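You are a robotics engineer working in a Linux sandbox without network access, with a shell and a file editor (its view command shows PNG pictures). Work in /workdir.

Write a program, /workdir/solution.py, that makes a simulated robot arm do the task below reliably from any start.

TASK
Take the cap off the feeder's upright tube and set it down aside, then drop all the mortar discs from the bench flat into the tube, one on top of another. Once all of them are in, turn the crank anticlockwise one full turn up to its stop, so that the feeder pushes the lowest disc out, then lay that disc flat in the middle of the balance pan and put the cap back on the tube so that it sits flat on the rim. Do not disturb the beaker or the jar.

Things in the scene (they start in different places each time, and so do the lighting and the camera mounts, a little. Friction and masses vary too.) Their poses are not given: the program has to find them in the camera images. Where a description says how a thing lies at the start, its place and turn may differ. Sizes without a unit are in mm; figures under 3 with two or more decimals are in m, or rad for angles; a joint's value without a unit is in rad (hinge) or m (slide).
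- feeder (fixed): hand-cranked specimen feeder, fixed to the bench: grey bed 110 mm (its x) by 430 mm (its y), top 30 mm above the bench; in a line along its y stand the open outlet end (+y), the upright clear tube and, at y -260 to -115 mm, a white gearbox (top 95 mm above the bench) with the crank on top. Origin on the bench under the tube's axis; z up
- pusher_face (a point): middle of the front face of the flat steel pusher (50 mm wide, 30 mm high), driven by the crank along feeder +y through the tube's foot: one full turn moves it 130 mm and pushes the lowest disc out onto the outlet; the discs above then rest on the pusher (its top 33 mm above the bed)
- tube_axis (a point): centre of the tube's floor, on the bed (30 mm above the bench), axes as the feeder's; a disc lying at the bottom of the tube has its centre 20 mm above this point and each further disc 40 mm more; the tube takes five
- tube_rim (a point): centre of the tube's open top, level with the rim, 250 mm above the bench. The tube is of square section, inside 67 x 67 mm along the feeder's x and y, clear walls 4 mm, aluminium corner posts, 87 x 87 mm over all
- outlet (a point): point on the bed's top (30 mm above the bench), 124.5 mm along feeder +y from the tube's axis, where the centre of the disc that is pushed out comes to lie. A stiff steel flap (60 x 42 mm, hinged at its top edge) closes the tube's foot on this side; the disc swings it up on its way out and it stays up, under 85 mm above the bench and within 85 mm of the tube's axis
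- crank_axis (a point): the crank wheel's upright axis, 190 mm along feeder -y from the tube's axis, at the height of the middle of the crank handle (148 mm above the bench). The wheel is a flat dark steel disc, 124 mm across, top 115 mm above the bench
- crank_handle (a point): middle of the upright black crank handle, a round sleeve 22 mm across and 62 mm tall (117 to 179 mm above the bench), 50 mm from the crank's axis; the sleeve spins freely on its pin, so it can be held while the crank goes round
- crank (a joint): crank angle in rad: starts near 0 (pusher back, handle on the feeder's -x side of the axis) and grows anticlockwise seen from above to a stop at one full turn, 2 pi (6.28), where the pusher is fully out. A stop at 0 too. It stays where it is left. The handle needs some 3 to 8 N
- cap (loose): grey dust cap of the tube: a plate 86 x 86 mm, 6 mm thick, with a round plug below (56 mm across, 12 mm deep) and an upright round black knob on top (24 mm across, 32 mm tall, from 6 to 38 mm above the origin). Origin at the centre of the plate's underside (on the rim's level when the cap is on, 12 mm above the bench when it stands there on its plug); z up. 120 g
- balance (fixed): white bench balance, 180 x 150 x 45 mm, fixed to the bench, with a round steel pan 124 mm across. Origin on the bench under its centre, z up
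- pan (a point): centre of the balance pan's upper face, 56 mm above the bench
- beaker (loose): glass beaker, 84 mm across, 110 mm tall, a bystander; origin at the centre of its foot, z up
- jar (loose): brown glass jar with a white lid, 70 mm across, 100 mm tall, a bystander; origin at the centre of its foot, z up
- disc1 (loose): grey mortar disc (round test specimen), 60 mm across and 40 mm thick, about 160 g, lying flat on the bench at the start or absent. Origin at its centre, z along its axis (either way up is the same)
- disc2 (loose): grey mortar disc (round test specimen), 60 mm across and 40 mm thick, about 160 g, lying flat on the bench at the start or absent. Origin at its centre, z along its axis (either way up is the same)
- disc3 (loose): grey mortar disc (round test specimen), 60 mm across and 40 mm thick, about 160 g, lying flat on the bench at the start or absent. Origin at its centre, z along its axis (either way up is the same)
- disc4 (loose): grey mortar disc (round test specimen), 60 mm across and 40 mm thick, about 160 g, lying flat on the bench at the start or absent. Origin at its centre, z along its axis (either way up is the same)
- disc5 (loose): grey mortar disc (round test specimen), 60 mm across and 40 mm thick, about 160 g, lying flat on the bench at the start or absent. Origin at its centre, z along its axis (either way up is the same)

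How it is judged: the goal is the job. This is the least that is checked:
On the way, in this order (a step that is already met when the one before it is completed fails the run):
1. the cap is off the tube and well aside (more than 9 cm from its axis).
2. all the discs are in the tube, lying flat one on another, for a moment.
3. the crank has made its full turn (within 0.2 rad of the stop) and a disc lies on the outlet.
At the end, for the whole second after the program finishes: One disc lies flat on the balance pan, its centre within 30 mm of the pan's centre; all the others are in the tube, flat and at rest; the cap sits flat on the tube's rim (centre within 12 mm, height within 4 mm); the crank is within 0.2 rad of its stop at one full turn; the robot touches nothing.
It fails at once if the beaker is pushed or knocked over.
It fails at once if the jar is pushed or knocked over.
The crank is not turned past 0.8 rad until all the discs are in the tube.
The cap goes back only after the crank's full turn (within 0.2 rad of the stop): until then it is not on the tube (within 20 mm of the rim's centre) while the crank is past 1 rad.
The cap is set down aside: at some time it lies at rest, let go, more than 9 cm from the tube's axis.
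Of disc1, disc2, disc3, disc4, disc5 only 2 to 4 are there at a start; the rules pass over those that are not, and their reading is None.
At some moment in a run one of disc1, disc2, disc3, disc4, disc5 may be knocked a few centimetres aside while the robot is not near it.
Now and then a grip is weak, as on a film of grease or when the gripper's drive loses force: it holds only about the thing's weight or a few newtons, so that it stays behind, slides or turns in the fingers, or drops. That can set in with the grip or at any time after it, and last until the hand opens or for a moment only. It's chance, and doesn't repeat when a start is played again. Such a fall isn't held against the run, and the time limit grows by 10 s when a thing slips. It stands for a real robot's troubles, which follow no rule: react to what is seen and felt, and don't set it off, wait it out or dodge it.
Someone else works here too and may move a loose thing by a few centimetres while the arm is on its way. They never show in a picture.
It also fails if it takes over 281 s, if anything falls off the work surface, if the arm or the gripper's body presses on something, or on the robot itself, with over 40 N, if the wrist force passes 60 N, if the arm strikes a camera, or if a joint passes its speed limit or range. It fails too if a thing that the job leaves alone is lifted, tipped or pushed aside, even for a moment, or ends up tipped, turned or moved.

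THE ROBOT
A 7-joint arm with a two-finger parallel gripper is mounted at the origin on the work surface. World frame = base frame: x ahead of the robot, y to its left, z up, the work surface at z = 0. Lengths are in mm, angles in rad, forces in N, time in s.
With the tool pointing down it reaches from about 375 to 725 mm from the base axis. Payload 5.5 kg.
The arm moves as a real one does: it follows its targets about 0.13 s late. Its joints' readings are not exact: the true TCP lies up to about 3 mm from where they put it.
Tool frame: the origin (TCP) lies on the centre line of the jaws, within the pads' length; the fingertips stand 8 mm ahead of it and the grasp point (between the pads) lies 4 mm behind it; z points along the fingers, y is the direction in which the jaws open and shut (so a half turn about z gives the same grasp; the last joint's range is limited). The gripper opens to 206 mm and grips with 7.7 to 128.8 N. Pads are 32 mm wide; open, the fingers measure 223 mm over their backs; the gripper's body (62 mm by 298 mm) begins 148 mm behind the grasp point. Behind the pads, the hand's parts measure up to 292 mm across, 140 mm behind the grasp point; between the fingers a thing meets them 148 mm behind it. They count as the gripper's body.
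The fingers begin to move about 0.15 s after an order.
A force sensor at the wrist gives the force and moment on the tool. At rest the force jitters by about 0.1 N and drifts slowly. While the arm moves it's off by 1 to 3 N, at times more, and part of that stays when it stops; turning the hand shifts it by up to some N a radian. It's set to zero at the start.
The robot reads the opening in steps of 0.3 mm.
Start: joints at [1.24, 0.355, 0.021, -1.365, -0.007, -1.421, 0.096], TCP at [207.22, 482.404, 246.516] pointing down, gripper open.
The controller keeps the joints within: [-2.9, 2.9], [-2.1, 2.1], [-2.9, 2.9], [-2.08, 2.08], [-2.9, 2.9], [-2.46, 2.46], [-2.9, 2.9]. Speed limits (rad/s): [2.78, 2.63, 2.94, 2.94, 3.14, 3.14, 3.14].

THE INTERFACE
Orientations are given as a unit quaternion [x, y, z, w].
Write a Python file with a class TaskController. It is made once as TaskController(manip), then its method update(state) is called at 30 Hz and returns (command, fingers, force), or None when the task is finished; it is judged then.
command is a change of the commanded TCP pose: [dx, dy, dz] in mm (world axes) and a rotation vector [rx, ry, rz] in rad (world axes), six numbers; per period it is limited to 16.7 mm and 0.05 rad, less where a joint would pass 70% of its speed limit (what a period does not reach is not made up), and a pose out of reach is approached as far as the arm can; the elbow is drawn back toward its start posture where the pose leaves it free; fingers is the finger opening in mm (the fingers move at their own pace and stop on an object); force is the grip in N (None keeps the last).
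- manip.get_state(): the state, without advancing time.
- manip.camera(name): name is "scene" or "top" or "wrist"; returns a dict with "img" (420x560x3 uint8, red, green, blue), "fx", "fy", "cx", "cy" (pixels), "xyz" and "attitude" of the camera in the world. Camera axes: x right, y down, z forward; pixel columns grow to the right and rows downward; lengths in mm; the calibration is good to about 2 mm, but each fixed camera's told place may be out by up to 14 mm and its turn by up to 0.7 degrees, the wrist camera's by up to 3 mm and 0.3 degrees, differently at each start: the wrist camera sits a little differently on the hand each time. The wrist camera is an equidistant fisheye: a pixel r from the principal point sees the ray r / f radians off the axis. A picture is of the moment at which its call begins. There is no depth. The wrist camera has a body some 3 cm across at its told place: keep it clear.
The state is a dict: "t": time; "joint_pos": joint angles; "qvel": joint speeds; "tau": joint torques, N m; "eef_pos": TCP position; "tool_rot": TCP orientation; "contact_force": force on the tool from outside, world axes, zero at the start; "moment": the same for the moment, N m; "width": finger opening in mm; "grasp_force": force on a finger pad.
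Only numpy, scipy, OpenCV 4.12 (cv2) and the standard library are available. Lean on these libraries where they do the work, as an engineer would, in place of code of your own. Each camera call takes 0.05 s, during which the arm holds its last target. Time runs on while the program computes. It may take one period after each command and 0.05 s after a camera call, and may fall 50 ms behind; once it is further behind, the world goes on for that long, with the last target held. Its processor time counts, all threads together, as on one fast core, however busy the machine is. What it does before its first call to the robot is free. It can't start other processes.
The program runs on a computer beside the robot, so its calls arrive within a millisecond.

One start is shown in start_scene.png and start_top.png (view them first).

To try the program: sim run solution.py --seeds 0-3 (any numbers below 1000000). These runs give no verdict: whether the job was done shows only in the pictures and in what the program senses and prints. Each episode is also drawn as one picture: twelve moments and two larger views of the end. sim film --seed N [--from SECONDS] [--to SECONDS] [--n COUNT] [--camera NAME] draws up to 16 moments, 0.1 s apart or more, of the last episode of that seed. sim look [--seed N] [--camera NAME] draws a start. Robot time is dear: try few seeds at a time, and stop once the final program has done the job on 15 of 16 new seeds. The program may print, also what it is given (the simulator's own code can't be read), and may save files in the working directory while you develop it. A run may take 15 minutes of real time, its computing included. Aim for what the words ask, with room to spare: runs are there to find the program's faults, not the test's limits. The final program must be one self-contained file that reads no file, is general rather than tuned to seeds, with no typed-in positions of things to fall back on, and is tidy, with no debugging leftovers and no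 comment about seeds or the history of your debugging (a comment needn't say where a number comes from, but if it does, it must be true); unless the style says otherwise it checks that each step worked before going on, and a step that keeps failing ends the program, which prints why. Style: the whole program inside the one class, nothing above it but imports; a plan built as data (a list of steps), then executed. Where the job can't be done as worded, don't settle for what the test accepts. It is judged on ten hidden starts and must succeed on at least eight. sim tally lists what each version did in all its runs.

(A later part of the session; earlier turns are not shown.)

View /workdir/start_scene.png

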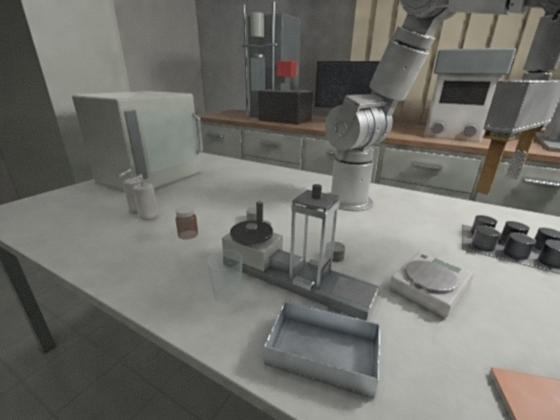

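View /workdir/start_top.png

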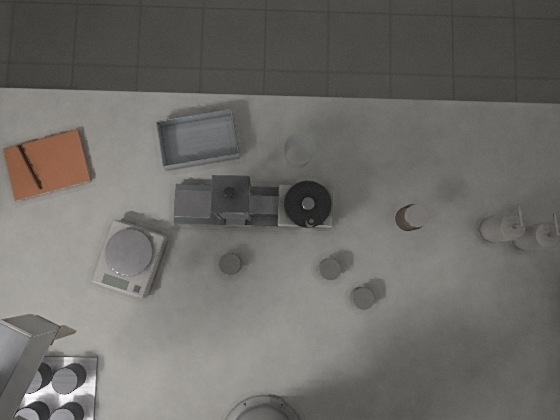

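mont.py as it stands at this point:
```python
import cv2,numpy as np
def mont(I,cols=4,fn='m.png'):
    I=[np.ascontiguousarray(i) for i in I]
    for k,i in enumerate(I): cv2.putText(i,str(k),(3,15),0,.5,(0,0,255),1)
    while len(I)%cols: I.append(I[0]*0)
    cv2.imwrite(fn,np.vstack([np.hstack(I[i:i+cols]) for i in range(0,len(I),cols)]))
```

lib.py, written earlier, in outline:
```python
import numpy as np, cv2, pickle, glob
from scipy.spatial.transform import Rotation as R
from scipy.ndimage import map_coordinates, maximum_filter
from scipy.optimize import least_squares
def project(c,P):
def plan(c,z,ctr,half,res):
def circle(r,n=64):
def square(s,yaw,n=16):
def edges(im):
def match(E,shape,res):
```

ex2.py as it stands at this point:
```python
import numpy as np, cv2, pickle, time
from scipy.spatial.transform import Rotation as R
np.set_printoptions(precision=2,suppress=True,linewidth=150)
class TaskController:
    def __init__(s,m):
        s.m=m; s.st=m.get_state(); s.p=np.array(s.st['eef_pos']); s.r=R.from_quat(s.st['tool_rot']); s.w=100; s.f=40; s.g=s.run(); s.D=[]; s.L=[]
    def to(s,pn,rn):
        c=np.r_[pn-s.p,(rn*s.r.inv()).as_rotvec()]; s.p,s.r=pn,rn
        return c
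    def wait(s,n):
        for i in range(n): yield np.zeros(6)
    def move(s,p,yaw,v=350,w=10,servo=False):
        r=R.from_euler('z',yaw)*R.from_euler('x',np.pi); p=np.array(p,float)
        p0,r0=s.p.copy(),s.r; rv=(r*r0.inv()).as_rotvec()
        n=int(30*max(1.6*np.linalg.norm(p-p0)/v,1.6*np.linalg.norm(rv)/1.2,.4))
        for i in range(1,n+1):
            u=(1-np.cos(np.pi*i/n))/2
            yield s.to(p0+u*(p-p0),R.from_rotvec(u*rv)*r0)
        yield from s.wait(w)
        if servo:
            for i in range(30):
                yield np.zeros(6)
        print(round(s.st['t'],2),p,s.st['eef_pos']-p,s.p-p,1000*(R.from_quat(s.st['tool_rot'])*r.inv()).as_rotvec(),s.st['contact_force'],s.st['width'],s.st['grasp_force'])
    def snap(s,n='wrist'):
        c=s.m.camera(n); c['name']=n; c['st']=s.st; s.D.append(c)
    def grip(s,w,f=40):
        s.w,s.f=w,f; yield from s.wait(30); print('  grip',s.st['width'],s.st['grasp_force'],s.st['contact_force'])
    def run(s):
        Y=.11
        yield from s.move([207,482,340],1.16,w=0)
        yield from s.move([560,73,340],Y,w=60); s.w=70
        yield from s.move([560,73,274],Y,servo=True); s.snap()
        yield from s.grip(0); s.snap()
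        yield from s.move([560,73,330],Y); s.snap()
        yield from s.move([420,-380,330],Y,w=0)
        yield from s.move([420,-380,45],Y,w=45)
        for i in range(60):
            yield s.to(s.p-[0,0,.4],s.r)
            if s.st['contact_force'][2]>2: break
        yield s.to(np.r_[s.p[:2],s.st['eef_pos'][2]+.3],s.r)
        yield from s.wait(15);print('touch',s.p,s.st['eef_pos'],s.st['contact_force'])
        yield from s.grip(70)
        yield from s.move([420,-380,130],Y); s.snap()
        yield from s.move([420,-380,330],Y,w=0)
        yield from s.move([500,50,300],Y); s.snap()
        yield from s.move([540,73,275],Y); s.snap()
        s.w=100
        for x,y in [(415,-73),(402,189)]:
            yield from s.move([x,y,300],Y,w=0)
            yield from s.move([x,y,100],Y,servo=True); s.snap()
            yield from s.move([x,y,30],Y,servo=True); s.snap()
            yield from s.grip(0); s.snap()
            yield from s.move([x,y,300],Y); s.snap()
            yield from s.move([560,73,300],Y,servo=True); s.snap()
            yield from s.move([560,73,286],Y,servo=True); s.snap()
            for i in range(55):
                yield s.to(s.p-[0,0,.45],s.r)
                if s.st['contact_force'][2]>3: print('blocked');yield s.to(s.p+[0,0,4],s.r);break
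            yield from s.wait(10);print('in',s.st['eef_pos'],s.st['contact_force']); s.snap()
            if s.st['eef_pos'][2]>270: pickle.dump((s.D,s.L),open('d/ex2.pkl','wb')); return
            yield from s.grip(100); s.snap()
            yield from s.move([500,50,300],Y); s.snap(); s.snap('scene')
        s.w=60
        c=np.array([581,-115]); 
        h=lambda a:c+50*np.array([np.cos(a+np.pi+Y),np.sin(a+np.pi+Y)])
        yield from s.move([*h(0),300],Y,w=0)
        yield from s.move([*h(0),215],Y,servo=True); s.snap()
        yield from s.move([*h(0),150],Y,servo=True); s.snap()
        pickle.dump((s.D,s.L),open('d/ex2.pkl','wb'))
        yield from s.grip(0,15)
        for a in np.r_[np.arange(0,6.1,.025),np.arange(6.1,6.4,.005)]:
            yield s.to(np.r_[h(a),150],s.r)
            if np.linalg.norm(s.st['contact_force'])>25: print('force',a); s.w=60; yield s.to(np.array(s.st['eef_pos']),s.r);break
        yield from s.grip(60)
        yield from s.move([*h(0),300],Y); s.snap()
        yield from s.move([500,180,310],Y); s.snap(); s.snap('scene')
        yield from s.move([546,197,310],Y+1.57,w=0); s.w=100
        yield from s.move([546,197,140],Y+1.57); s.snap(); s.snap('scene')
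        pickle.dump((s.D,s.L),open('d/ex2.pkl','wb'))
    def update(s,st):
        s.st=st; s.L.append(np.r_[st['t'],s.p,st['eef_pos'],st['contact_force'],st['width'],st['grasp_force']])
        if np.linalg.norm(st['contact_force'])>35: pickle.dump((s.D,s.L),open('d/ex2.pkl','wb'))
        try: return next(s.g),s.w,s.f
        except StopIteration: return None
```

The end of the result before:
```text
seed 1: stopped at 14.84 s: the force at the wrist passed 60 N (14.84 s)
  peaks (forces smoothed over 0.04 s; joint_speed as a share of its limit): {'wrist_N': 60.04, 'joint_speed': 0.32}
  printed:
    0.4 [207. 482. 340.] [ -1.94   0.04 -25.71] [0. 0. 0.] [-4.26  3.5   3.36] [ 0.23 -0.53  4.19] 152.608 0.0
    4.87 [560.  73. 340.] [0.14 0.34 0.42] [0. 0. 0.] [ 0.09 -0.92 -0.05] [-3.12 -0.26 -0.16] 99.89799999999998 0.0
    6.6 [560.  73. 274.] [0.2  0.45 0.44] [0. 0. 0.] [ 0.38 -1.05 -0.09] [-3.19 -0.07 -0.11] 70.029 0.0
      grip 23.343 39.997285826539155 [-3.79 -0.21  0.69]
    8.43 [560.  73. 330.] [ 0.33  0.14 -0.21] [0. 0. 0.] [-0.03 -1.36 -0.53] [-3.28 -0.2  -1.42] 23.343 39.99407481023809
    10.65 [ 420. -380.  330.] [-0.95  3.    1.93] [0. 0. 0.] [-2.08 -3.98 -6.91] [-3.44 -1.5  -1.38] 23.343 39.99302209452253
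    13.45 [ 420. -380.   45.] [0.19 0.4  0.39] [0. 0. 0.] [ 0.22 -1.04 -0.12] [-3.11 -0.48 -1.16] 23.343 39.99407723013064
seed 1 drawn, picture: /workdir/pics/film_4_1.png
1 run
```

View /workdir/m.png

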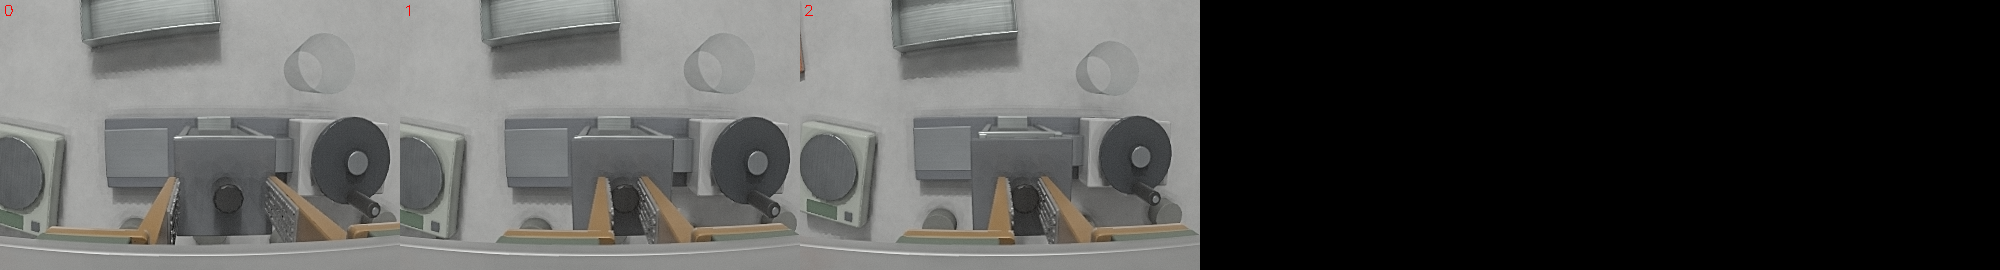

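```bash
cd /workdir; python3 -c "
import pickle,numpy as np
np.set_printoptions(precision=2,suppress=True,linewidth=150)
D,L=pickle.load(open('d/ex2.pkl','rb'))
L=np.array(L);print(L[-22:]); 
m=(L[:,0]>2.5)&(L[:,0]<4.6);print(np.c_[L[m,0],L[m,4:7]-[560,73,340],L[m,7:10]][::2])"
```

```text
[[  14.12  420.   -380.     37.    420.91 -380.19   40.54   -2.91   -0.41   -1.09   23.34   39.99]
 [  14.15  420.   -380.     36.6   420.75 -380.06   39.78   -2.66   -0.28   -0.86   23.34   39.99]
 [  14.18  420.   -380.     36.2   420.6  -379.94   39.04   -2.32   -0.55   -0.5    23.34   39.99]
 [  14.22  420.   -380.     35.8   420.46 -379.83   38.35   -3.23   -0.52   -1.     23.34   40.  ]
 [  14.25  420.   -380.     35.4   420.35 -379.75   37.72   -3.17   -0.49   -0.48   23.34   39.99]
 [  14.28  420.   -380.     35.    420.27 -379.69   37.15   -3.33   -0.23   -0.8    23.34   39.99]
 [  14.32  420.   -380.     34.6   420.22 -379.66   36.64   -3.4    -0.23   -1.07   23.34   39.99]
 [  14.35  420.   -380.     34.2   420.37 -379.69   36.29   -4.78    5.95   33.04   23.34   39.99]
 [  14.38  420.   -380.     36.59  420.38 -379.68   36.21   -5.55    5.62   38.14   23.34   39.99]
 [  14.42  420.   -380.     36.59  420.36 -379.7    36.21   -5.      7.58   37.72   23.34   39.99]
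 [  14.45  420.   -380.     36.59  420.38 -379.7    36.21   -6.25    7.65   39.08   23.34   39.99]
 [  14.48  420.   -380.     36.59  420.38 -379.7    36.2    -6.73    8.85   40.45   23.34   39.99]
 [  14.52  420.   -380.     36.59  420.39 -379.7    36.19   -7.68    9.53   42.36   23.34   39.99]
 [  14.55  420.   -380.     36.59  420.38 -379.72   36.18   -8.49   10.48   44.27   23.34   39.99]
 [  14.58  420.   -380.     36.59  420.41 -379.72   36.18   -9.48   11.43   46.19   23.34   39.99]
 [  14.62  420.   -380.     36.59  420.42 -379.72   36.17  -10.09   12.37   48.18   23.34   39.98]
 [  14.65  420.   -380.     36.59  420.41 -379.73   36.16  -10.77   13.01   50.24   23.34   39.98]
 [  14.68  420.   -380.     36.59  420.41 -379.74   36.15  -11.52   14.08   52.01   23.34   39.98]
 [  14.72  420.   -380.     36.59  420.42 -379.74   36.14  -12.27   14.85   53.9    23.34   39.98]
 [  14.75  420.   -380.     36.59  420.43 -379.76   36.14  -12.81   15.61   55.7    23.34   39.98]
 [  14.78  420.   -380.     36.59  420.44 -379.76   36.12  -13.54   16.46   57.63   23.34   39.98]
 [  14.82  420.   -380.     36.59  420.43 -379.76   36.13  -12.37   15.45   56.87   23.34   39.98]]
[[  2.53 -28.59  26.72   2.91  -3.04   0.19   0.43]
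 [  2.6  -20.96  18.3    2.84  -3.15  -0.13   0.65]
 [  2.67 -14.47  11.36   2.73  -2.54  -0.7    1.35]
 [  2.73  -9.35   6.1    2.56  -2.91  -1.91   0.77]
 [  2.8   -5.52   2.92   2.19  -3.18  -1.06   0.93]
 [  2.87  -2.32   0.68   1.76  -2.58  -0.39  -0.05]
 [  2.93  -0.35  -0.14   1.22  -2.95  -0.81   0.33]
 [  3.     0.21   0.11   0.74  -3.79  -0.7    0.14]
 [  3.07   0.52   0.82   0.37  -3.63  -0.37   0.13]
 [  3.13   1.01   1.53   0.03  -3.69  -0.16   0.37]
 [  3.2    1.37   1.89  -0.44  -2.71   0.    -0.32]
 [  3.27   1.18   1.83  -0.92  -2.93  -0.03  -0.32]
 [  3.33   0.67   1.49  -1.04  -3.35  -0.24  -0.46]
 [  3.4    0.19   1.05  -0.77  -3.2   -0.43   0.14]
 [  3.47  -0.06   0.69  -0.28  -3.24  -0.31   0.15]
 [  3.53  -0.16   0.46   0.16  -3.66  -0.21   0.05]
 [  3.6   -0.23   0.34   0.43  -3.05  -0.16  -0.24]
 [  3.67  -0.33   0.27   0.51  -3.18  -0.06  -0.15]
 [  3.73  -0.47   0.23   0.47  -3.11  -0.13  -0.16]
 [  3.8   -0.62   0.2    0.4   -2.88  -0.13  -0.17]
 [  3.87  -0.75   0.18   0.36  -3.15  -0.03  -0.35]
 [  3.93  -0.85   0.16   0.36  -3.35  -0.05  -0.26]
 [  4.    -0.95   0.13   0.39  -3.13  -0.    -0.17]
 [  4.07  -1.03   0.11   0.4   -2.91   0.07  -0.03]
 [  4.13  -1.12   0.09   0.42  -3.26  -0.1   -0.19]
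 [  4.2   -0.76   0.16   0.42  -3.14  -0.3   -0.08]
 [  4.27  -0.43   0.23   0.42  -3.    -0.26  -0.02]
 [  4.33  -0.28   0.27   0.42  -3.17  -0.16  -0.02]
 [  4.4   -0.16   0.28   0.42  -3.3   -0.19   0.07]
 [  4.47  -0.07   0.3    0.41  -3.24  -0.09  -0.19]
 [  4.53   0.     0.32   0.42  -3.23  -0.16  -0.19]]
```

```bash
cd /workdir; python3 - <<'E'
t=open('ex2.py').read()
t=t.replace("s.st['eef_pos'][2]+.3]","s.st['eef_pos'][2]+1.5]").replace("def grip(s,w,f=40)","def grip(s,w,f=15)").replace("s.p-[0,0,.4]","s.p-[0,0,.25]")
t=t.replace("s.w=100; s.f=40","s.w=100; s.f=15").replace("yield from s.wait(15);print('touch'","s.w=70; yield from s.wait(15);print('touch'")
t=t.replace("s.p=np.array(s.st['eef_pos']); s.r","s.p=np.array([207.22,482.404,246.516]); s.r")
open('ex2.py','w').write(t)
E
sim run ex2.py --seeds 1
python3 -c "
from mont import *;import pickle
D,L=pickle.load(open('d/ex2.pkl','rb'))
mont([d['img'][40:310,80:480,::-1] for d in D],5)"
```

View /workdir/m.png

```text
seed 1: ran (70.78 s)
  peaks (forces smoothed over 0.04 s; joint_speed as a share of its limit): {'wrist_N': 24.01, 'joint_speed': 0.36}; upsets: ['disc4 knocked at 43.7 s']
  printed:
    0.4 [207. 482. 340.] [ -2.07  -0.23 -26.04] [0. 0. 0.] [-4.26  3.51  3.35] [ 0.21 -0.53  4.17] 152.608 0.0
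    4.87 [560.  73. 340.] [-0.04 -0.01 -0.  ] [0. 0. 0.] [ 0.09 -0.92 -0.05] [-3.12 -0.25 -0.15] 99.89799999999998 0.0
    6.6 [560.  73. 274.] [0.02 0.09 0.02] [0. 0. 0.] [ 0.38 -1.05 -0.09] [-3.19 -0.06 -0.06] 70.029 0.0
      grip 23.593999999999998 14.998362064361572 [-3.8  -0.11  0.36]
    8.43 [560.  73. 330.] [ 0.16 -0.22 -0.63] [0. 0. 0.] [-0.03 -1.37 -0.54] [-3.28 -0.2  -1.42] 23.593999999999998 14.994836747646332
    10.65 [ 420. -380.  330.] [-1.14  2.64  1.51] [0. 0. 0.] [-2.09 -3.98 -6.91] [-3.44 -1.49 -1.37] 23.593999999999998 14.994661509990692
    13.45 [ 420. -380.   45.] [ 0.01  0.04 -0.03] [0. 0. 0.] [ 0.22 -1.04 -0.12] [-3.11 -0.48 -1.1 ] 23.593999999999998 14.995125532150269
    touch [ 420.   -380.     37.49] [ 420.29 -380.32   35.67] [-3.13 -0.18  0.02]
      grip 70.029 0.0 [-3.29 -0.12  0.01]
    17.05 [ 420. -380.  130.] [ 0.26 -0.04  1.66] [0. 0. 0.] [-1.39 -3.6  -0.37] [-3.16 -0.2   0.04] 70.029 0.0
    18.0 [ 420. -380.  330.] [  0.86  -0.69 -12.51] [0. 0. 0.] [1.3  0.14 0.06] [-3.28 -0.32  2.27] 70.029 0.0
    20.33 [500.  50. 300.] [-0.45 -1.29  0.01] [0. 0. 0.] [-2.13 -0.46 -1.47] [-3.24 -0.74 -0.17] 70.029 0.0
    21.12 [540.  73. 275.] [-0.21  2.35 -2.4 ] [0. 0. 0.] [1.37 3.29 3.15] [-3.06  0.17 -0.1 ] 70.029 0.0
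    22.03 [415. -73. 300.] [9.02 7.31 0.65] [0. 0. 0.] [ -3.89 -10.    -0.6 ] [-4.7  -1.91 -0.13] 99.89799999999998 0.0
    24.27 [415. -73. 100.] [ 0.07 -0.    0.  ] [0. 0. 0.] [ 0.1  -1.17 -0.04] [-3.23 -0.35  0.03] 99.89799999999998 0.0
    26.05 [415. -73.  30.] [ 1.07 -0.02  1.08] [0. 0. 0.] [ 0.1  -4.26 -0.06] [-2.83 -0.32  0.02] 99.89799999999998 0.0
      grip 59.73799999999999 15.006799846887589 [-6.96  1.1   8.36]
    28.72 [415. -73. 300.] [ 1.13  0.73 -0.18] [0. 0. 0.] [ 1.15 -2.04  0.7 ] [-3.08 -0.39 -1.71] 59.73799999999999 14.997637420892715
    31.03 [560.  73. 300.] [-0.1  -0.16  0.15] [0. 0. 0.] [-0.21 -1.21 -0.27] [-3.19 -0.3  -1.94] 59.73799999999999 14.997442960739136
    32.82 [560.  73. 286.] [-0.09 -0.02 -0.12] [0. 0. 0.] [ 0.01 -0.75 -0.04] [-3.19 -0.23 -1.58] 59.73799999999999 14.997838586568832
    in [559.78  72.97 261.05] [-3.18 -0.39 -1.68]
      grip 99.89799999999998 0.0 [-3.11 -0.5   0.22]
    36.87 [500.  50. 300.] [ 0.83 -0.09  0.19] [0. 0. 0.] [ 0.53 -3.6  -0.69] [-3.06 -0.53  0.06] 99.89799999999998 0.0
    37.73 [402. 189. 300.] [ 3.03 -9.82 -1.26] [0. 0. 0.] [-1.99  8.54  5.  ] [-4.39  2.79 -0.6 ] 99.89799999999998 0.0
    39.97 [402. 189. 100.] [ 0.22  0.13 -0.  ] [0. 0. 0.] [ 0.39 -1.5  -0.04] [-3.22 -0.24  0.15] 99.89799999999998 0.0
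    41.75 [402. 189.  30.] [1.1  0.7  1.23] [0. 0. 0.] [ 2.17 -4.19 -0.06] [-3.34 -0.38  0.38] 99.89799999999998 0.0
      grip 59.73799999999999 15.002232939004898 [-3.23 -0.73  2.04]
    44.42 [402. 189. 300.] [ 0.2   1.13 -0.2 ] [0. 0. 0.] [ 1.28 -0.66  0.81] [-3.13 -0.04 -1.48] 59.73799999999999 14.998067915439606
    46.67 [560.  73. 300.] [-0.66 -0.14 -0.  ] [0. 0. 0.] [-0.2   0.4  -0.01] [-3.36 -0.28 -1.53] 59.73799999999999 14.99794140458107
    48.45 [560.  73. 286.] [0.06 0.01 0.05] [0. 0. 0.] [ 0.14 -1.16 -0.06] [-3.07 -0.53 -1.34] 59.73799999999999 14.997939616441727
    in [559.97  73.01 261.7 ] [-3.17 -0.52 -1.04]
      grip 99.89799999999998 0.0 [-3.13 -0.39  0.31]
    52.5 [500.  50. 300.] [ 0.34 -0.4  -0.18] [0. 0. 0.] [-0.42 -2.65 -0.03] [-3.38 -0.06  0.08] 99.89799999999998 0.0
    53.37 [ 531.3  -120.49  300.  ] [-1.61 10.85 -0.04] [0. 0. 0.] [-1.29 -1.85 -4.72] [-3.57 -3.49  0.15] 59.989 0.0
    55.1 [ 531.3  -120.49  215.  ] [ 0.03  0.05 -0.01] [0. 0. 0.] [ 0.25 -1.05 -0.09] [-3.17 -0.26 -0.14] 59.989 0.0
    56.88 [ 531.3  -120.49  150.  ] [0.7  0.59 0.29] [0. 0. 0.] [ 0.17 -2.01  0.64] [-3.02 -0.46  0.83] 59.989 0.0
      grip 21.586 14.961675256490707 [-4.41 -6.56  7.35]
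    force 3.1750000000000003
      grip 59.989 0.0 [-2.75 -0.38 -0.04]
    64.37 [ 531.3  -120.49  300.  ] [0.39 0.04 0.13] [0. 0. 0.] [-0.63 -1.56  1.06] [-3.23 -0.34  0.27] 59.989 0.0
    66.12 [500. 180. 310.] [-0.53  0.68 -0.3 ] [0. 0. 0.] [1.44 0.05 0.77] [-3.58 -0.61 -0.05] 59.989 0.0
    68.28 [546. 197. 310.] [-1.29  1.01 -0.14] [0. 0. 0.] [  1.15   0.64 -17.39] [ 1.27  1.16 -0.28] 59.989 0.0
    69.38 [546. 197. 140.] [-0.6  -1.12  0.17] [0. 0. 0.] [-0.93  1.39  0.22] [ 0.47  0.88 -0.01] 99.89799999999998 0.0
seed 1 drawn, picture: /workdir/pics/film_5_1.png
1 run
```

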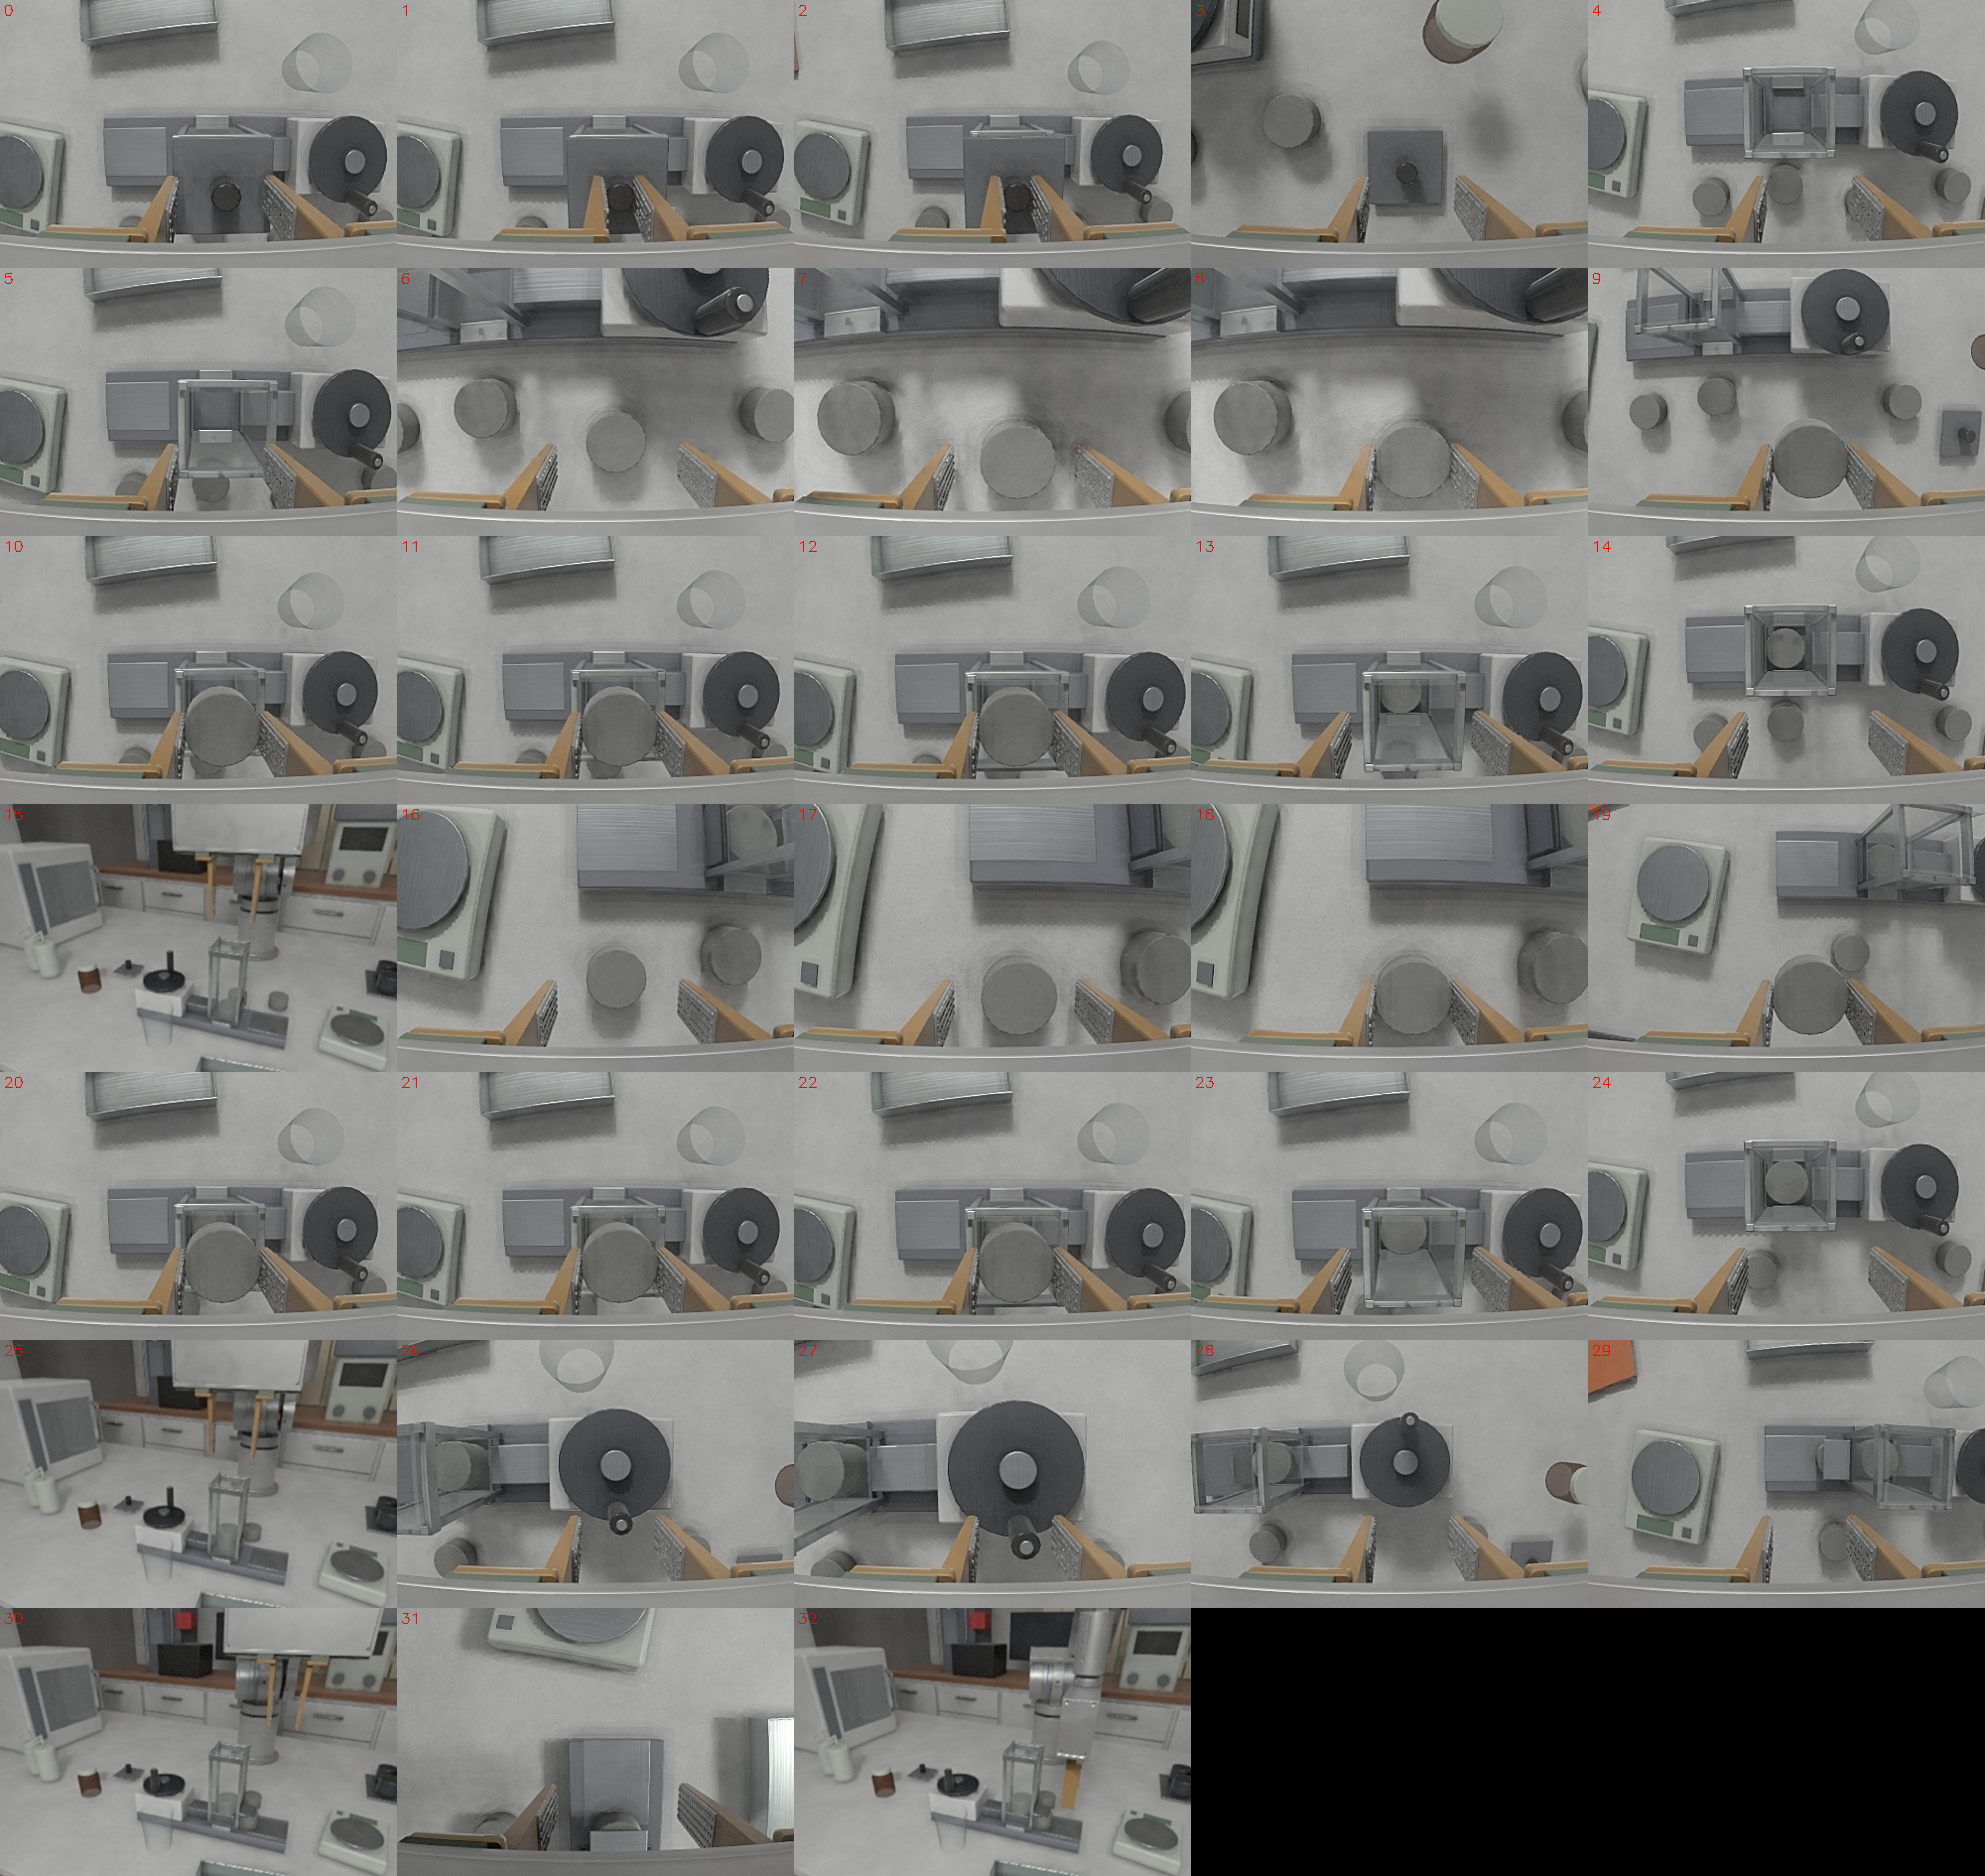

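```bash
cd /workdir; python3 -c "
import pickle,numpy as np
np.set_printoptions(precision=1,suppress=True,linewidth=150)
D,L=pickle.load(open('d/ex2.pkl','rb'))
L=np.array(L)
m=(L[:,0]>57.5)&(L[:,0]<62.6);print(L[m][::3])
m=(L[:,0]>14.3)&(L[:,0]<15.4);print(L[m])
from lib import *
from mont import *
I=[plan(D[i],z,(560,73),70,.3)[0][:,:,::-1] for i,z in [(4,250),(5,250),(14,250),(24,250),(11,250),(13,250),(0,256),(11,296)]]
mont([cv2.convertScaleAbs(i,alpha=1.4) for i in I])"
```

View /workdir/m.png

```text
[[  57.5  531.3 -120.5  150.   532.1 -122.   149.8   -2.    -6.2    2.2   21.6   15. ]
 [  57.6  531.3 -120.5  150.   532.1 -122.   149.8   -2.1   -6.3    2.1   21.6   15. ]
 [  57.7  531.3 -120.5  150.   532.1 -122.   149.8   -2.8   -6.8    3.7   21.6   15. ]
 [  57.8  531.3 -120.5  150.   532.1 -122.   149.8   -4.1   -6.2    5.7   21.6   15. ]
 [  57.9  531.3 -120.5  150.   532.1 -122.   149.7   -4.4   -6.6    7.3   21.6   15. ]
 [  58.   531.6 -123.   150.   532.1 -122.   149.7   -3.8   -6.1   10.    21.6   15. ]
 [  58.1  532.4 -126.6  150.   532.  -122.7  149.6   -1.5    1.6   11.3   21.6   15. ]
 [  58.2  533.4 -130.3  150.   532.2 -125.   149.7    1.1    2.8    3.4   21.6   15. ]
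 [  58.3  534.7 -133.8  150.   533.1 -128.7  149.7   -6.1    1.5   10.1   21.6   15. ]
 [  58.4  536.2 -137.2  150.   534.2 -132.7  149.7   -7.2   -0.    10.5   21.6   15. ]
 [  58.5  538.  -140.5  150.   535.5 -136.2  149.6   -8.6   -0.5   13.2   21.6   15. ]
 [  58.6  540.  -143.6  150.   536.9 -139.3  149.6  -10.3   -2.7   15.    21.6   15. ]
 [  58.7  542.3 -146.6  150.   538.6 -142.5  149.6  -10.3   -3.2   15.1   21.6   15. ]
 [  58.8  544.8 -149.4  150.   540.6 -145.8  149.6  -11.5   -2.5   14.8   21.6   15. ]
 [  58.9  547.4 -152.1  150.   542.8 -148.7  149.6  -12.7   -3.4   15.2   21.6   15. ]
 [  59.   550.3 -154.5  150.   545.  -151.3  149.6  -14.9   -2.6   17.3   21.6   15. ]
 [  59.1  553.4 -156.7  150.   547.7 -154.   149.6  -14.7   -3.7   16.8   21.6   15. ]
 [  59.2  556.6 -158.6  150.   550.7 -156.6  149.6  -15.5   -4.9   15.4   21.6   15. ]
 [  59.3  559.9 -160.3  150.   554.  -159.   149.7  -13.9   -6.4   14.8   21.6   15. ]
 [  59.4  563.3 -161.8  150.   557.3 -161.1  149.7  -13.5   -7.4   13.9   21.6   15. ]
 [  59.5  566.9 -163.   150.   560.9 -162.9  149.7  -12.8   -8.5   12.7   21.6   15. ]
 [  59.6  570.5 -163.9  150.   564.5 -164.4  149.7  -11.8   -9.2   12.4   21.6   15. ]
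 [  59.7  574.2 -164.5  150.   568.3 -165.6  149.8  -11.5  -10.2   11.2   21.6   15. ]
 [  59.8  578.  -164.9  150.   572.2 -166.6  149.8  -10.7  -10.9    9.4   21.6   15. ]
 [  59.9  581.7 -165.   150.   576.1 -167.2  149.8   -9.2  -12.4    8.9   21.6   15. ]
 [  60.   585.5 -164.8  150.   580.1 -167.5  149.8   -8.8  -12.7    8.    21.6   15. ]
 [  60.1  589.2 -164.3  150.   584.1 -167.5  149.9   -7.9  -13.     6.4   21.6   15. ]
 [  60.2  592.8 -163.6  150.   588.1 -167.1  149.9   -6.5  -13.9    6.4   21.6   15. ]
 [  60.3  596.5 -162.6  150.   592.  -166.5  149.9   -4.9  -12.6    5.2   21.6   15. ]
 [  60.4  600.  -161.3  150.   595.7 -165.6  149.9   -4.9  -11.3    5.4   21.6   15. ]
 [  60.5  603.4 -159.7  150.   599.2 -164.6  149.9   -5.3   -8.9    7.    21.6   15. ]
 [  60.6  606.7 -157.9  150.   602.3 -163.4  149.8   -6.1   -5.2    9.1   21.6   15. ]
 [  60.7  609.8 -155.9  150.   605.2 -162.1  149.8   -7.3   -2.3   11.6   21.6   15. ]
 [  60.8  612.8 -153.6  150.   608.2 -160.4  149.8   -7.2   -2.5   11.9   21.6   15. ]
 [  60.9  615.6 -151.1  150.   611.2 -158.4  149.8   -6.5   -2.9   10.6   21.6   15. ]
 [  61.   618.2 -148.4  150.   614.2 -156.1  149.8   -6.7   -3.5   10.1   21.6   15. ]
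 [  61.1  620.6 -145.5  150.   617.  -153.6  149.8   -6.3   -3.9   10.2   21.6   15. ]
 [  61.2  622.8 -142.5  150.   619.6 -150.8  149.9   -5.7   -4.     9.4   21.6   15. ]
 [  61.3  624.7 -139.3  150.   622.  -147.8  149.9   -3.9   -4.9    9.    21.6   15. ]
 [  61.4  626.4 -135.9  150.   624.3 -144.5  149.9   -3.8   -4.     8.2   21.6   15. ]
 [  61.5  627.9 -132.5  150.   626.2 -141.2  149.9   -3.3   -4.9    8.    21.6   15. ]
 [  61.6  629.  -128.9  150.   627.8 -137.7  149.9   -3.2   -4.8    7.8   21.6   15. ]
 [  61.7  629.9 -125.3  150.   629.2 -134.2  149.9   -1.8   -4.7    7.5   21.6   15. ]
 [  61.8  630.6 -121.6  150.   630.3 -130.5  149.9   -1.    -4.4    7.5   21.6   15. ]
 [  61.9  630.9 -117.8  150.   631.2 -126.8  149.9   -2.1   -3.3    8.4   21.6   15. ]
 [  62.   631.  -114.1  150.   631.8 -123.1  149.9   -4.6   -3.4   10.3   21.6   15. ]
 [  62.1  630.8 -110.3  150.   632.2 -119.5  149.8   -9.4   -3.4   10.9   21.6   15. ]
 [  62.2  632.3 -117.2  149.6  632.3 -116.   149.5   -6.1   -4.1   24.6   21.6   15. ]
 [  62.3  632.3 -117.2  149.6  632.4 -114.9  149.3   -8.3    0.9   19.3   21.6   15. ]
 [  62.4  632.3 -117.2  149.6  632.7 -115.5  149.1   -3.    -0.5   -0.    33.6    0. ]
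 [  62.5  632.3 -117.2  149.6  632.4 -116.   148.7   -3.3   -0.3    0.1   54.7    0. ]]
[[  14.3  420.  -380.    38.5  420.5 -380.4   40.6   -3.4   -0.2   -1.    23.6   15. ]
 [  14.3  420.  -380.    38.2  420.4 -380.3   40.1   -3.3   -0.4   -0.9   23.6   15. ]
 [  14.4  420.  -380.    38.   420.3 -380.2   39.6   -3.4   -0.4   -0.8   23.6   15. ]
 [  14.4  420.  -380.    37.8  420.2 -380.1   39.1   -3.5   -0.3   -1.5   23.6   15. ]
 [  14.4  420.  -380.    37.5  420.1 -380.1   38.7   -3.7    0.    -1.3   23.6   15. ]
 [  14.5  420.  -380.    37.2  420.1 -380.    38.3   -3.5    0.    -1.5   23.6   15. ]
 [  14.5  420.  -380.    37.   420.  -380.    38.    -3.5   -0.    -1.2   23.6   15. ]
 [  14.6  420.  -380.    36.8  420.  -380.    37.7   -3.4   -0.1   -1.1   23.6   15. ]
 [  14.6  420.  -380.    36.5  420.  -380.    37.5   -3.5   -0.    -1.3   23.6   15. ]
 [  14.6  420.  -380.    36.2  420.  -380.    37.2   -3.2   -0.1   -1.2   23.6   15. ]
 [  14.7  420.  -380.    36.   420.  -380.    37.    -3.2   -0.5   -0.9   23.6   15. ]
 [  14.7  420.  -380.    35.8  420.  -380.    36.7   -3.2   -0.3   -1.1   23.6   15. ]
 [  14.7  420.  -380.    35.5  420.  -380.    36.5   -3.3   -0.3   -1.    23.6   15. ]
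 [  14.8  420.  -380.    35.2  420.  -380.    36.2   -3.    -0.4   -1.1   23.6   15. ]
 [  14.8  420.  -380.    35.   420.1 -380.    36.    -1.     0.3    3.4   23.6   15. ]
 [  14.8  420.  -380.    37.5  420.2 -380.1   35.9   -4.7    2.8   19.3   23.6   15. ]
 [  14.8  420.  -380.    37.5  420.2 -380.1   35.8   -4.5    4.4   20.4   23.6   15. ]
 [  14.9  420.  -380.    37.5  420.2 -380.1   35.8   -4.9    5.    21.4   23.6   15. ]
 [  14.9  420.  -380.    37.5  420.2 -380.1   35.8   -5.8    5.6   22.6   23.6   15. ]
 [  14.9  420.  -380.    37.5  420.2 -380.1   35.8   -6.4    6.3   23.9   23.6   15. ]
 [  15.   420.  -380.    37.5  420.2 -380.1   35.8   -2.6    0.1   -0.3   24.6    0. ]
 [  15.   420.  -380.    37.5  420.3 -380.1   35.8   -1.7   -1.5    1.1   29.1    0. ]
 [  15.1  420.  -380.    37.5  420.2 -380.2   35.8   -3.2   -0.3    0.3   35.6    0. ]
 [  15.1  420.  -380.    37.5  420.2 -380.2   35.7   -3.4   -0.2    0.    43.4    0. ]
 [  15.1  420.  -380.    37.5  420.2 -380.2   35.7   -3.2   -0.2    0.3   51.5    0. ]
 [  15.2  420.  -380.    37.5  420.3 -380.2   35.7   -3.2   -0.5    0.2   59.5    0. ]
 [  15.2  420.  -380.    37.5  420.3 -380.2   35.7   -3.3   -0.4   -0.    64.8    0. ]
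 [  15.2  420.  -380.    37.5  420.3 -380.3   35.7   -3.3   -0.3   -0.    67.5    0. ]
 [  15.2  420.  -380.    37.5  420.3 -380.3   35.7   -3.2   -0.3    0.    68.8    0. ]
 [  15.3  420.  -380.    37.5  420.3 -380.3   35.7   -3.3   -0.4   -0.    69.3    0. ]
 [  15.3  420.  -380.    37.5  420.3 -380.3   35.7   -3.1   -0.2    0.    69.8    0. ]
 [  15.3  420.  -380.    37.5  420.3 -380.3   35.7   -2.7   -0.6    0.2   69.8    0. ]
 [  15.4  420.  -380.    37.5  420.1 -380.2   35.7   -2.9   -0.7    0.2   70.     0. ]]
```

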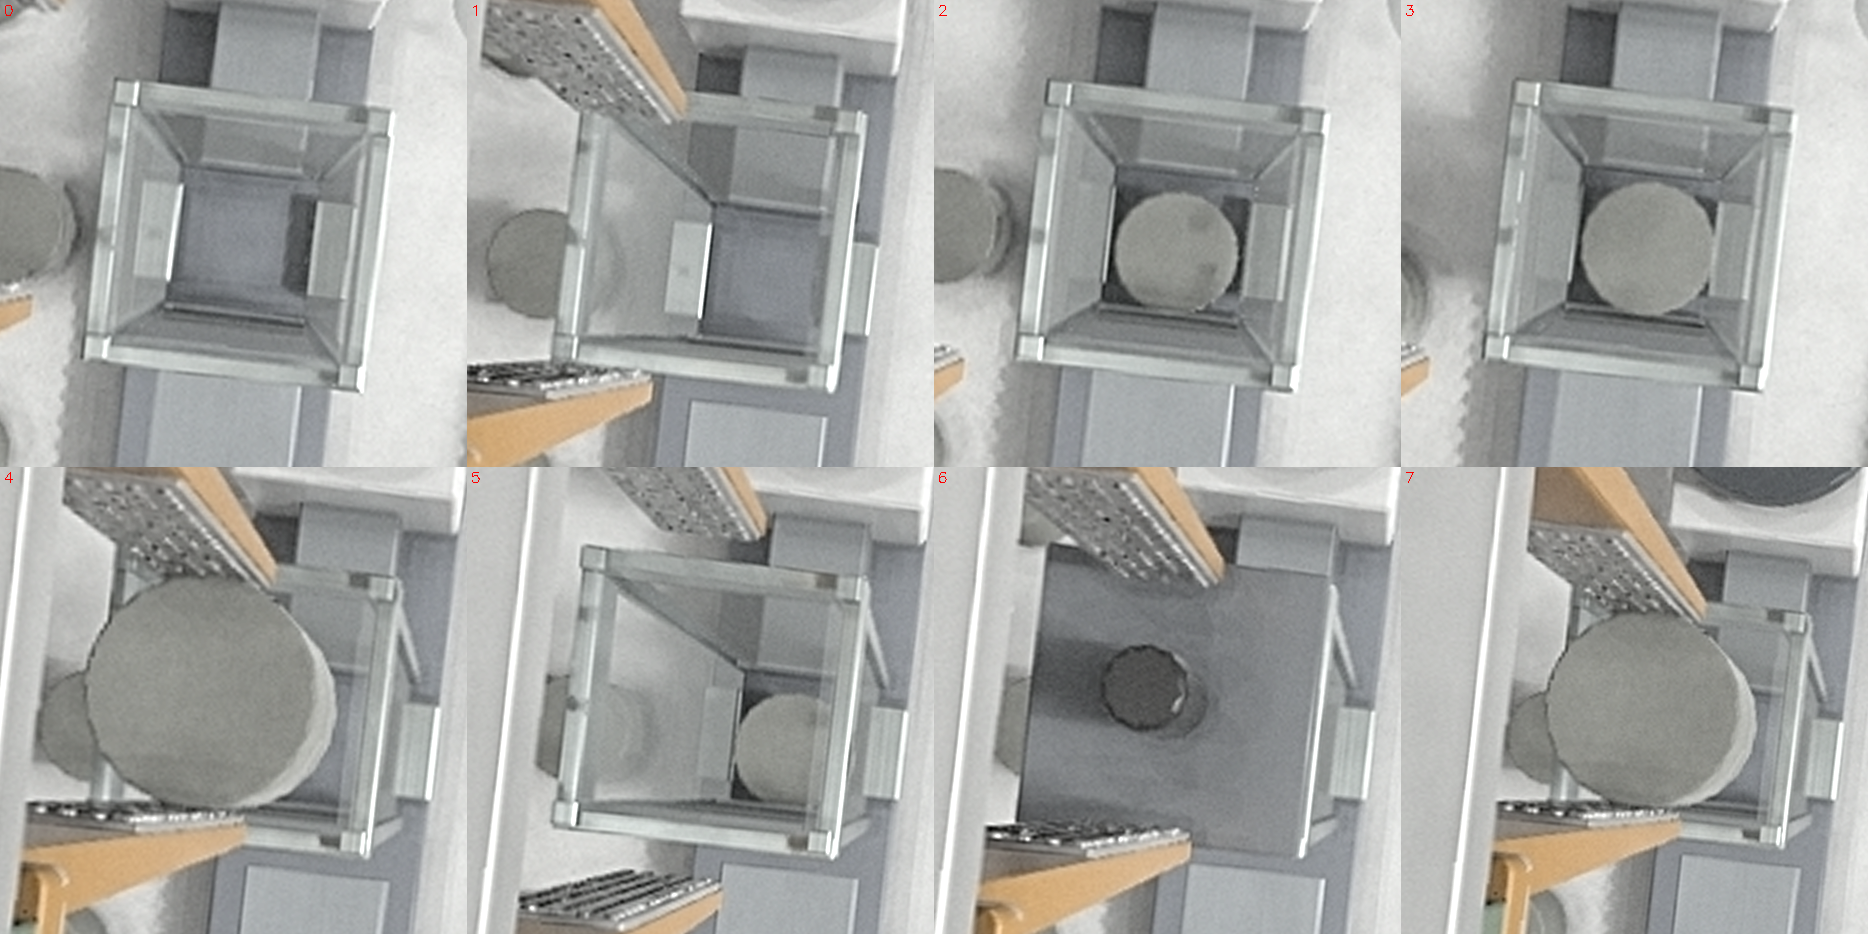

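```bash
cd /workdir; cat > t2.py <<'E'
from lib import *
D,L=pickle.load(open('d/ex2.pkl','rb'))
D1=pickle.load(open(sorted(glob.glob('d/ex1*'))[-1],'rb'))
S=[d['st'] for d in D+D1]
def fk(x,q,sg):
    T=np.eye(3);p=np.array([0,0,x[0]])
    T=R.from_euler('zy',[0,0]).as_matrix()
    for i,(ax,s) in enumerate(zip('zyzyzyz',sg)):
        T=T@R.from_euler(ax,s*q[i]).as_matrix()
        if i==1: p=p+T@[x[4],0,x[1]]
        if i==3: p=p+T@[x[5],0,x[2]]
        if i==5: p=p+T@[x[6],0,x[3]]
    return p
sg=[1,1,1,-1,1,-1,1]
r=least_squares(lambda x:np.concatenate([fk(x,s['joint_pos'],sg)-s['eef_pos'] for s in S]),[300,400,400,400,0,0,0]);print(r.x,np.abs(r.fun).max())
x=r.x
for q2 in np.arange(-.4,1,.1): print(round(q2,1),fk(x,[0,q2,0,-2.08,0,-(np.pi-q2-2.08),0],sg))
for i,pts in [(0,[(395,205,40),(457,-225,40),(407,-52,40),(427,85,40),(500,175,30),(565,-370,100),(700,-40,0)])]:
    c=D1[i]; b=np.median(c['img'][100:400].reshape(-1,3),0)
    for p in pts: print(p,np.median(plan(c,p[2],p,12,2)[0].reshape(-1,3),0)/b)
for i,pts in [(6,[(415,-73,40)]),(16,[(402,189,40)]),(14,[(560,73,70),(546,197,30),(570,-20,63)]),(11,[(560,73,296)]),(4,[(560,73,30)])]:
    c=D[i]; b=np.median(c['img'][:250].reshape(-1,3),0)
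    for p in pts: print(p,np.median(plan(c,p[2],p,12,2)[0].reshape(-1,3),0)/b)
for i in range(9):
    im=cv2.imread(f'pics/look_{i}.png' if i else 'start_top.png'); print(np.median(im[100:400].reshape(-1,3),0),im[100:400].reshape(-1,3).mean(0))
E
python3 t2.py
```

```text
[-2210.64   514.5    360.97 -2063.      63.12    12.53    65.89] 58.143596912055756
-0.4 [149.35   0.   299.03]
-0.3 [192.87   0.   275.31]
-0.2 [233.8    0.   247.36]
-0.1 [271.73   0.   215.47]
-0.0 [306.3    0.   179.95]
0.1 [337.14   0.   141.16]
0.2 [363.96   0.    99.48]
0.3 [386.49   0.    55.33]
0.4 [404.49   0.     9.16]
0.5 [417.79   0.   -38.59]
0.6 [426.26   0.   -87.42]
0.7 [ 429.82    0.   -136.85]
0.8 [ 428.42    0.   -186.4 ]
0.9 [ 422.08    0.   -235.55]
(395, 205, 40) [0.71 0.71 0.7 ]
(457, -225, 40) [0.7  0.7  0.69]
(407, -52, 40) [0.68 0.68 0.66]
(427, 85, 40) [0.62 0.64 0.62]
(500, 175, 30) [0.66 0.68 0.7 ]
(565, -370, 100) [1.   1.03 0.98]
(700, -40, 0) [1.14 1.15 1.16]
(415, -73, 40) [0.98 0.98 0.95]
(402, 189, 40) [0.85 0.84 0.82]
(560, 73, 70) [0.67 0.68 0.67]
(546, 197, 30) [0.77 0.79 0.81]
(570, -20, 63) [0.72 0.74 0.76]
(560, 73, 296) [0.67 0.68 0.65]
(560, 73, 30) [0.64 0.65 0.69]
[111. 115. 119.] [114.64 118.67 121.58]
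[112. 117. 121.] [111.89 117.17 120.84]
[115. 118. 120.] [109.62 112.8  115.25]
[114. 116. 119.] [112.32 113.7  116.86]
[107. 112. 115.] [106.93 111.76 114.85]
[110. 112. 119.] [110.58 112.73 118.56]
[113. 116. 118.] [108.35 111.69 113.6 ]
[113. 115. 120.] [116.27 118.41 121.59]
[112. 115. 119.] [111.92 115.04 118.3 ]
```

```bash
cd /workdir; cat > t2.py <<'E'
from lib import *
import itertools
D,L=pickle.load(open('d/ex2.pkl','rb'))
D1=pickle.load(open(sorted(glob.glob('d/ex1*'))[-1],'rb'))
S=[d['st'] for d in D+D1][::2]
def fk(x,q,sg,rot=False):
    T=np.eye(3);p=np.array([0,0,x[0]])
    for i,(ax,s) in enumerate(zip('zyzyzyz',sg)):
        T=T@R.from_euler(ax,s*q[i]).as_matrix()
        if i==1: p=p+T@[x[3],0,x[1]]
        if i==3: p=p+T@[x[4],0,x[2]]
        if i==5: p=p+T@[0,0,400]
    return p
for a,b in itertools.product([1,-1],[1,-1]):
    sg=[1,1,a,-1,b,-1,1]
    r=least_squares(lambda x:np.concatenate([fk(x,s['joint_pos'],sg)-s['eef_pos'] for s in S]),[300,400,400,0,0]);print(sg,r.x,np.abs(r.fun).max())
    if np.abs(r.fun).max()<8:
        for q2 in np.arange(-.4,.7,.1): print(round(q2,1),fk(r.x,[0,q2,0,-2.08,0,-(np.pi-q2-2.08),0],sg))
for s in S: print(s['joint_pos'],np.hypot(*s['eef_pos'][:2]),s['eef_pos'][2])
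E
python3 t2.py
```

```text
[1, 1, 1, -1, 1, -1, 1] [248.88 496.98 350.54   8.11  14.22] 50.648537360140836
[1, 1, 1, -1, -1, -1, 1] [213.99 526.83 314.8   34.83   2.78] 107.28983526993929
[1, 1, -1, -1, 1, -1, 1] [209.95 542.22 270.67  73.41   4.6 ] 182.22174492366938
[1, 1, -1, -1, -1, -1, 1] [244.85 512.37 306.41  46.7   16.04] 122.80861336053559
[ 0.2   0.44  0.02 -1.16 -0.01 -1.54  0.11] 564.7707147876926 274.02314907978865
[ 0.16  0.43  0.09 -1.02 -0.04 -1.69  0.13] 564.8665080148262 329.3747888382308
[ 0.06  0.26  0.18 -1.35 -0.05 -1.54  0.13] 501.91580806701376 300.0111366576733
[ 0.01  0.29 -0.1  -1.9   0.03 -0.95 -0.21] 421.440282498211 100.00312640392065
[ 0.03  0.41 -0.13 -1.97  0.07 -0.76 -0.24] 421.90934804410875 30.12006094146485
[ 0.15  0.42  0.1  -1.12 -0.04 -1.61  0.13] 564.6161497823606 300.14699851777846
[ 0.16  0.43  0.08 -1.21 -0.03 -1.5   0.13] 564.5169902568385 261.05247216883856
[ 0.17  0.29  0.03 -1.31 -0.01 -1.54  0.09] 503.30546406682294 300.1911171092353
[ 0.57  0.32 -0.04 -1.85  0.01 -0.97  0.42] 444.462811629778 99.99906617712249
[ 0.61  0.44 -0.09 -1.92  0.05 -0.78  0.38] 444.89045642018243 30.04766953401912
[ 0.2   0.44  0.02 -1.09 -0.01 -1.61  0.11] 564.0694844559224 299.99855881362777
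[ 0.17  0.43  0.06 -1.21 -0.03 -1.5   0.12] 564.7110752576967 261.70441934825476
[ 0.17  0.29  0.03 -1.31 -0.01 -1.54  0.09] 502.79494669705423 299.8187511154767
[-0.13  0.42 -0.01 -1.36  0.   -1.36 -0.25] 544.8127404428636 214.9901360619156
[-0.19  0.38  0.08 -1.18 -0.03 -1.58 -0.22] 545.1685481330678 300.1252766707454
[ 0.32  0.33  0.17 -1.23 -0.05 -1.59  0.37] 531.1410516905167 309.7035820181366
[ 0.3   0.5   0.19 -1.44 -0.1  -1.22 -1.18] 579.5084762373007 140.1656688399587
[ 1.24  0.36  0.02 -1.37 -0.01 -1.42  0.1 ] 524.6288049324772 246.0977797549984
[ 0.43  0.38 -0.07 -0.96  0.03 -1.79  0.36] 522.8157919849613 380.52602162652096
[-0.22  0.46  0.   -0.95  0.   -1.73 -0.22] 567.4634234677446 340.0334615348999
[-0.04  0.17 -0.11 -1.75  0.02 -1.22 -0.15] 412.9834874158353 200.27960641954715
[ 0.11  0.41  0.26 -1.02 -0.11 -1.73 -1.24] 569.1632579521087 340.73601928294505
[ 0.11  0.41  0.26 -1.02 -0.11 -1.73 -1.24] 569.1632579521087 340.73601928294505
```

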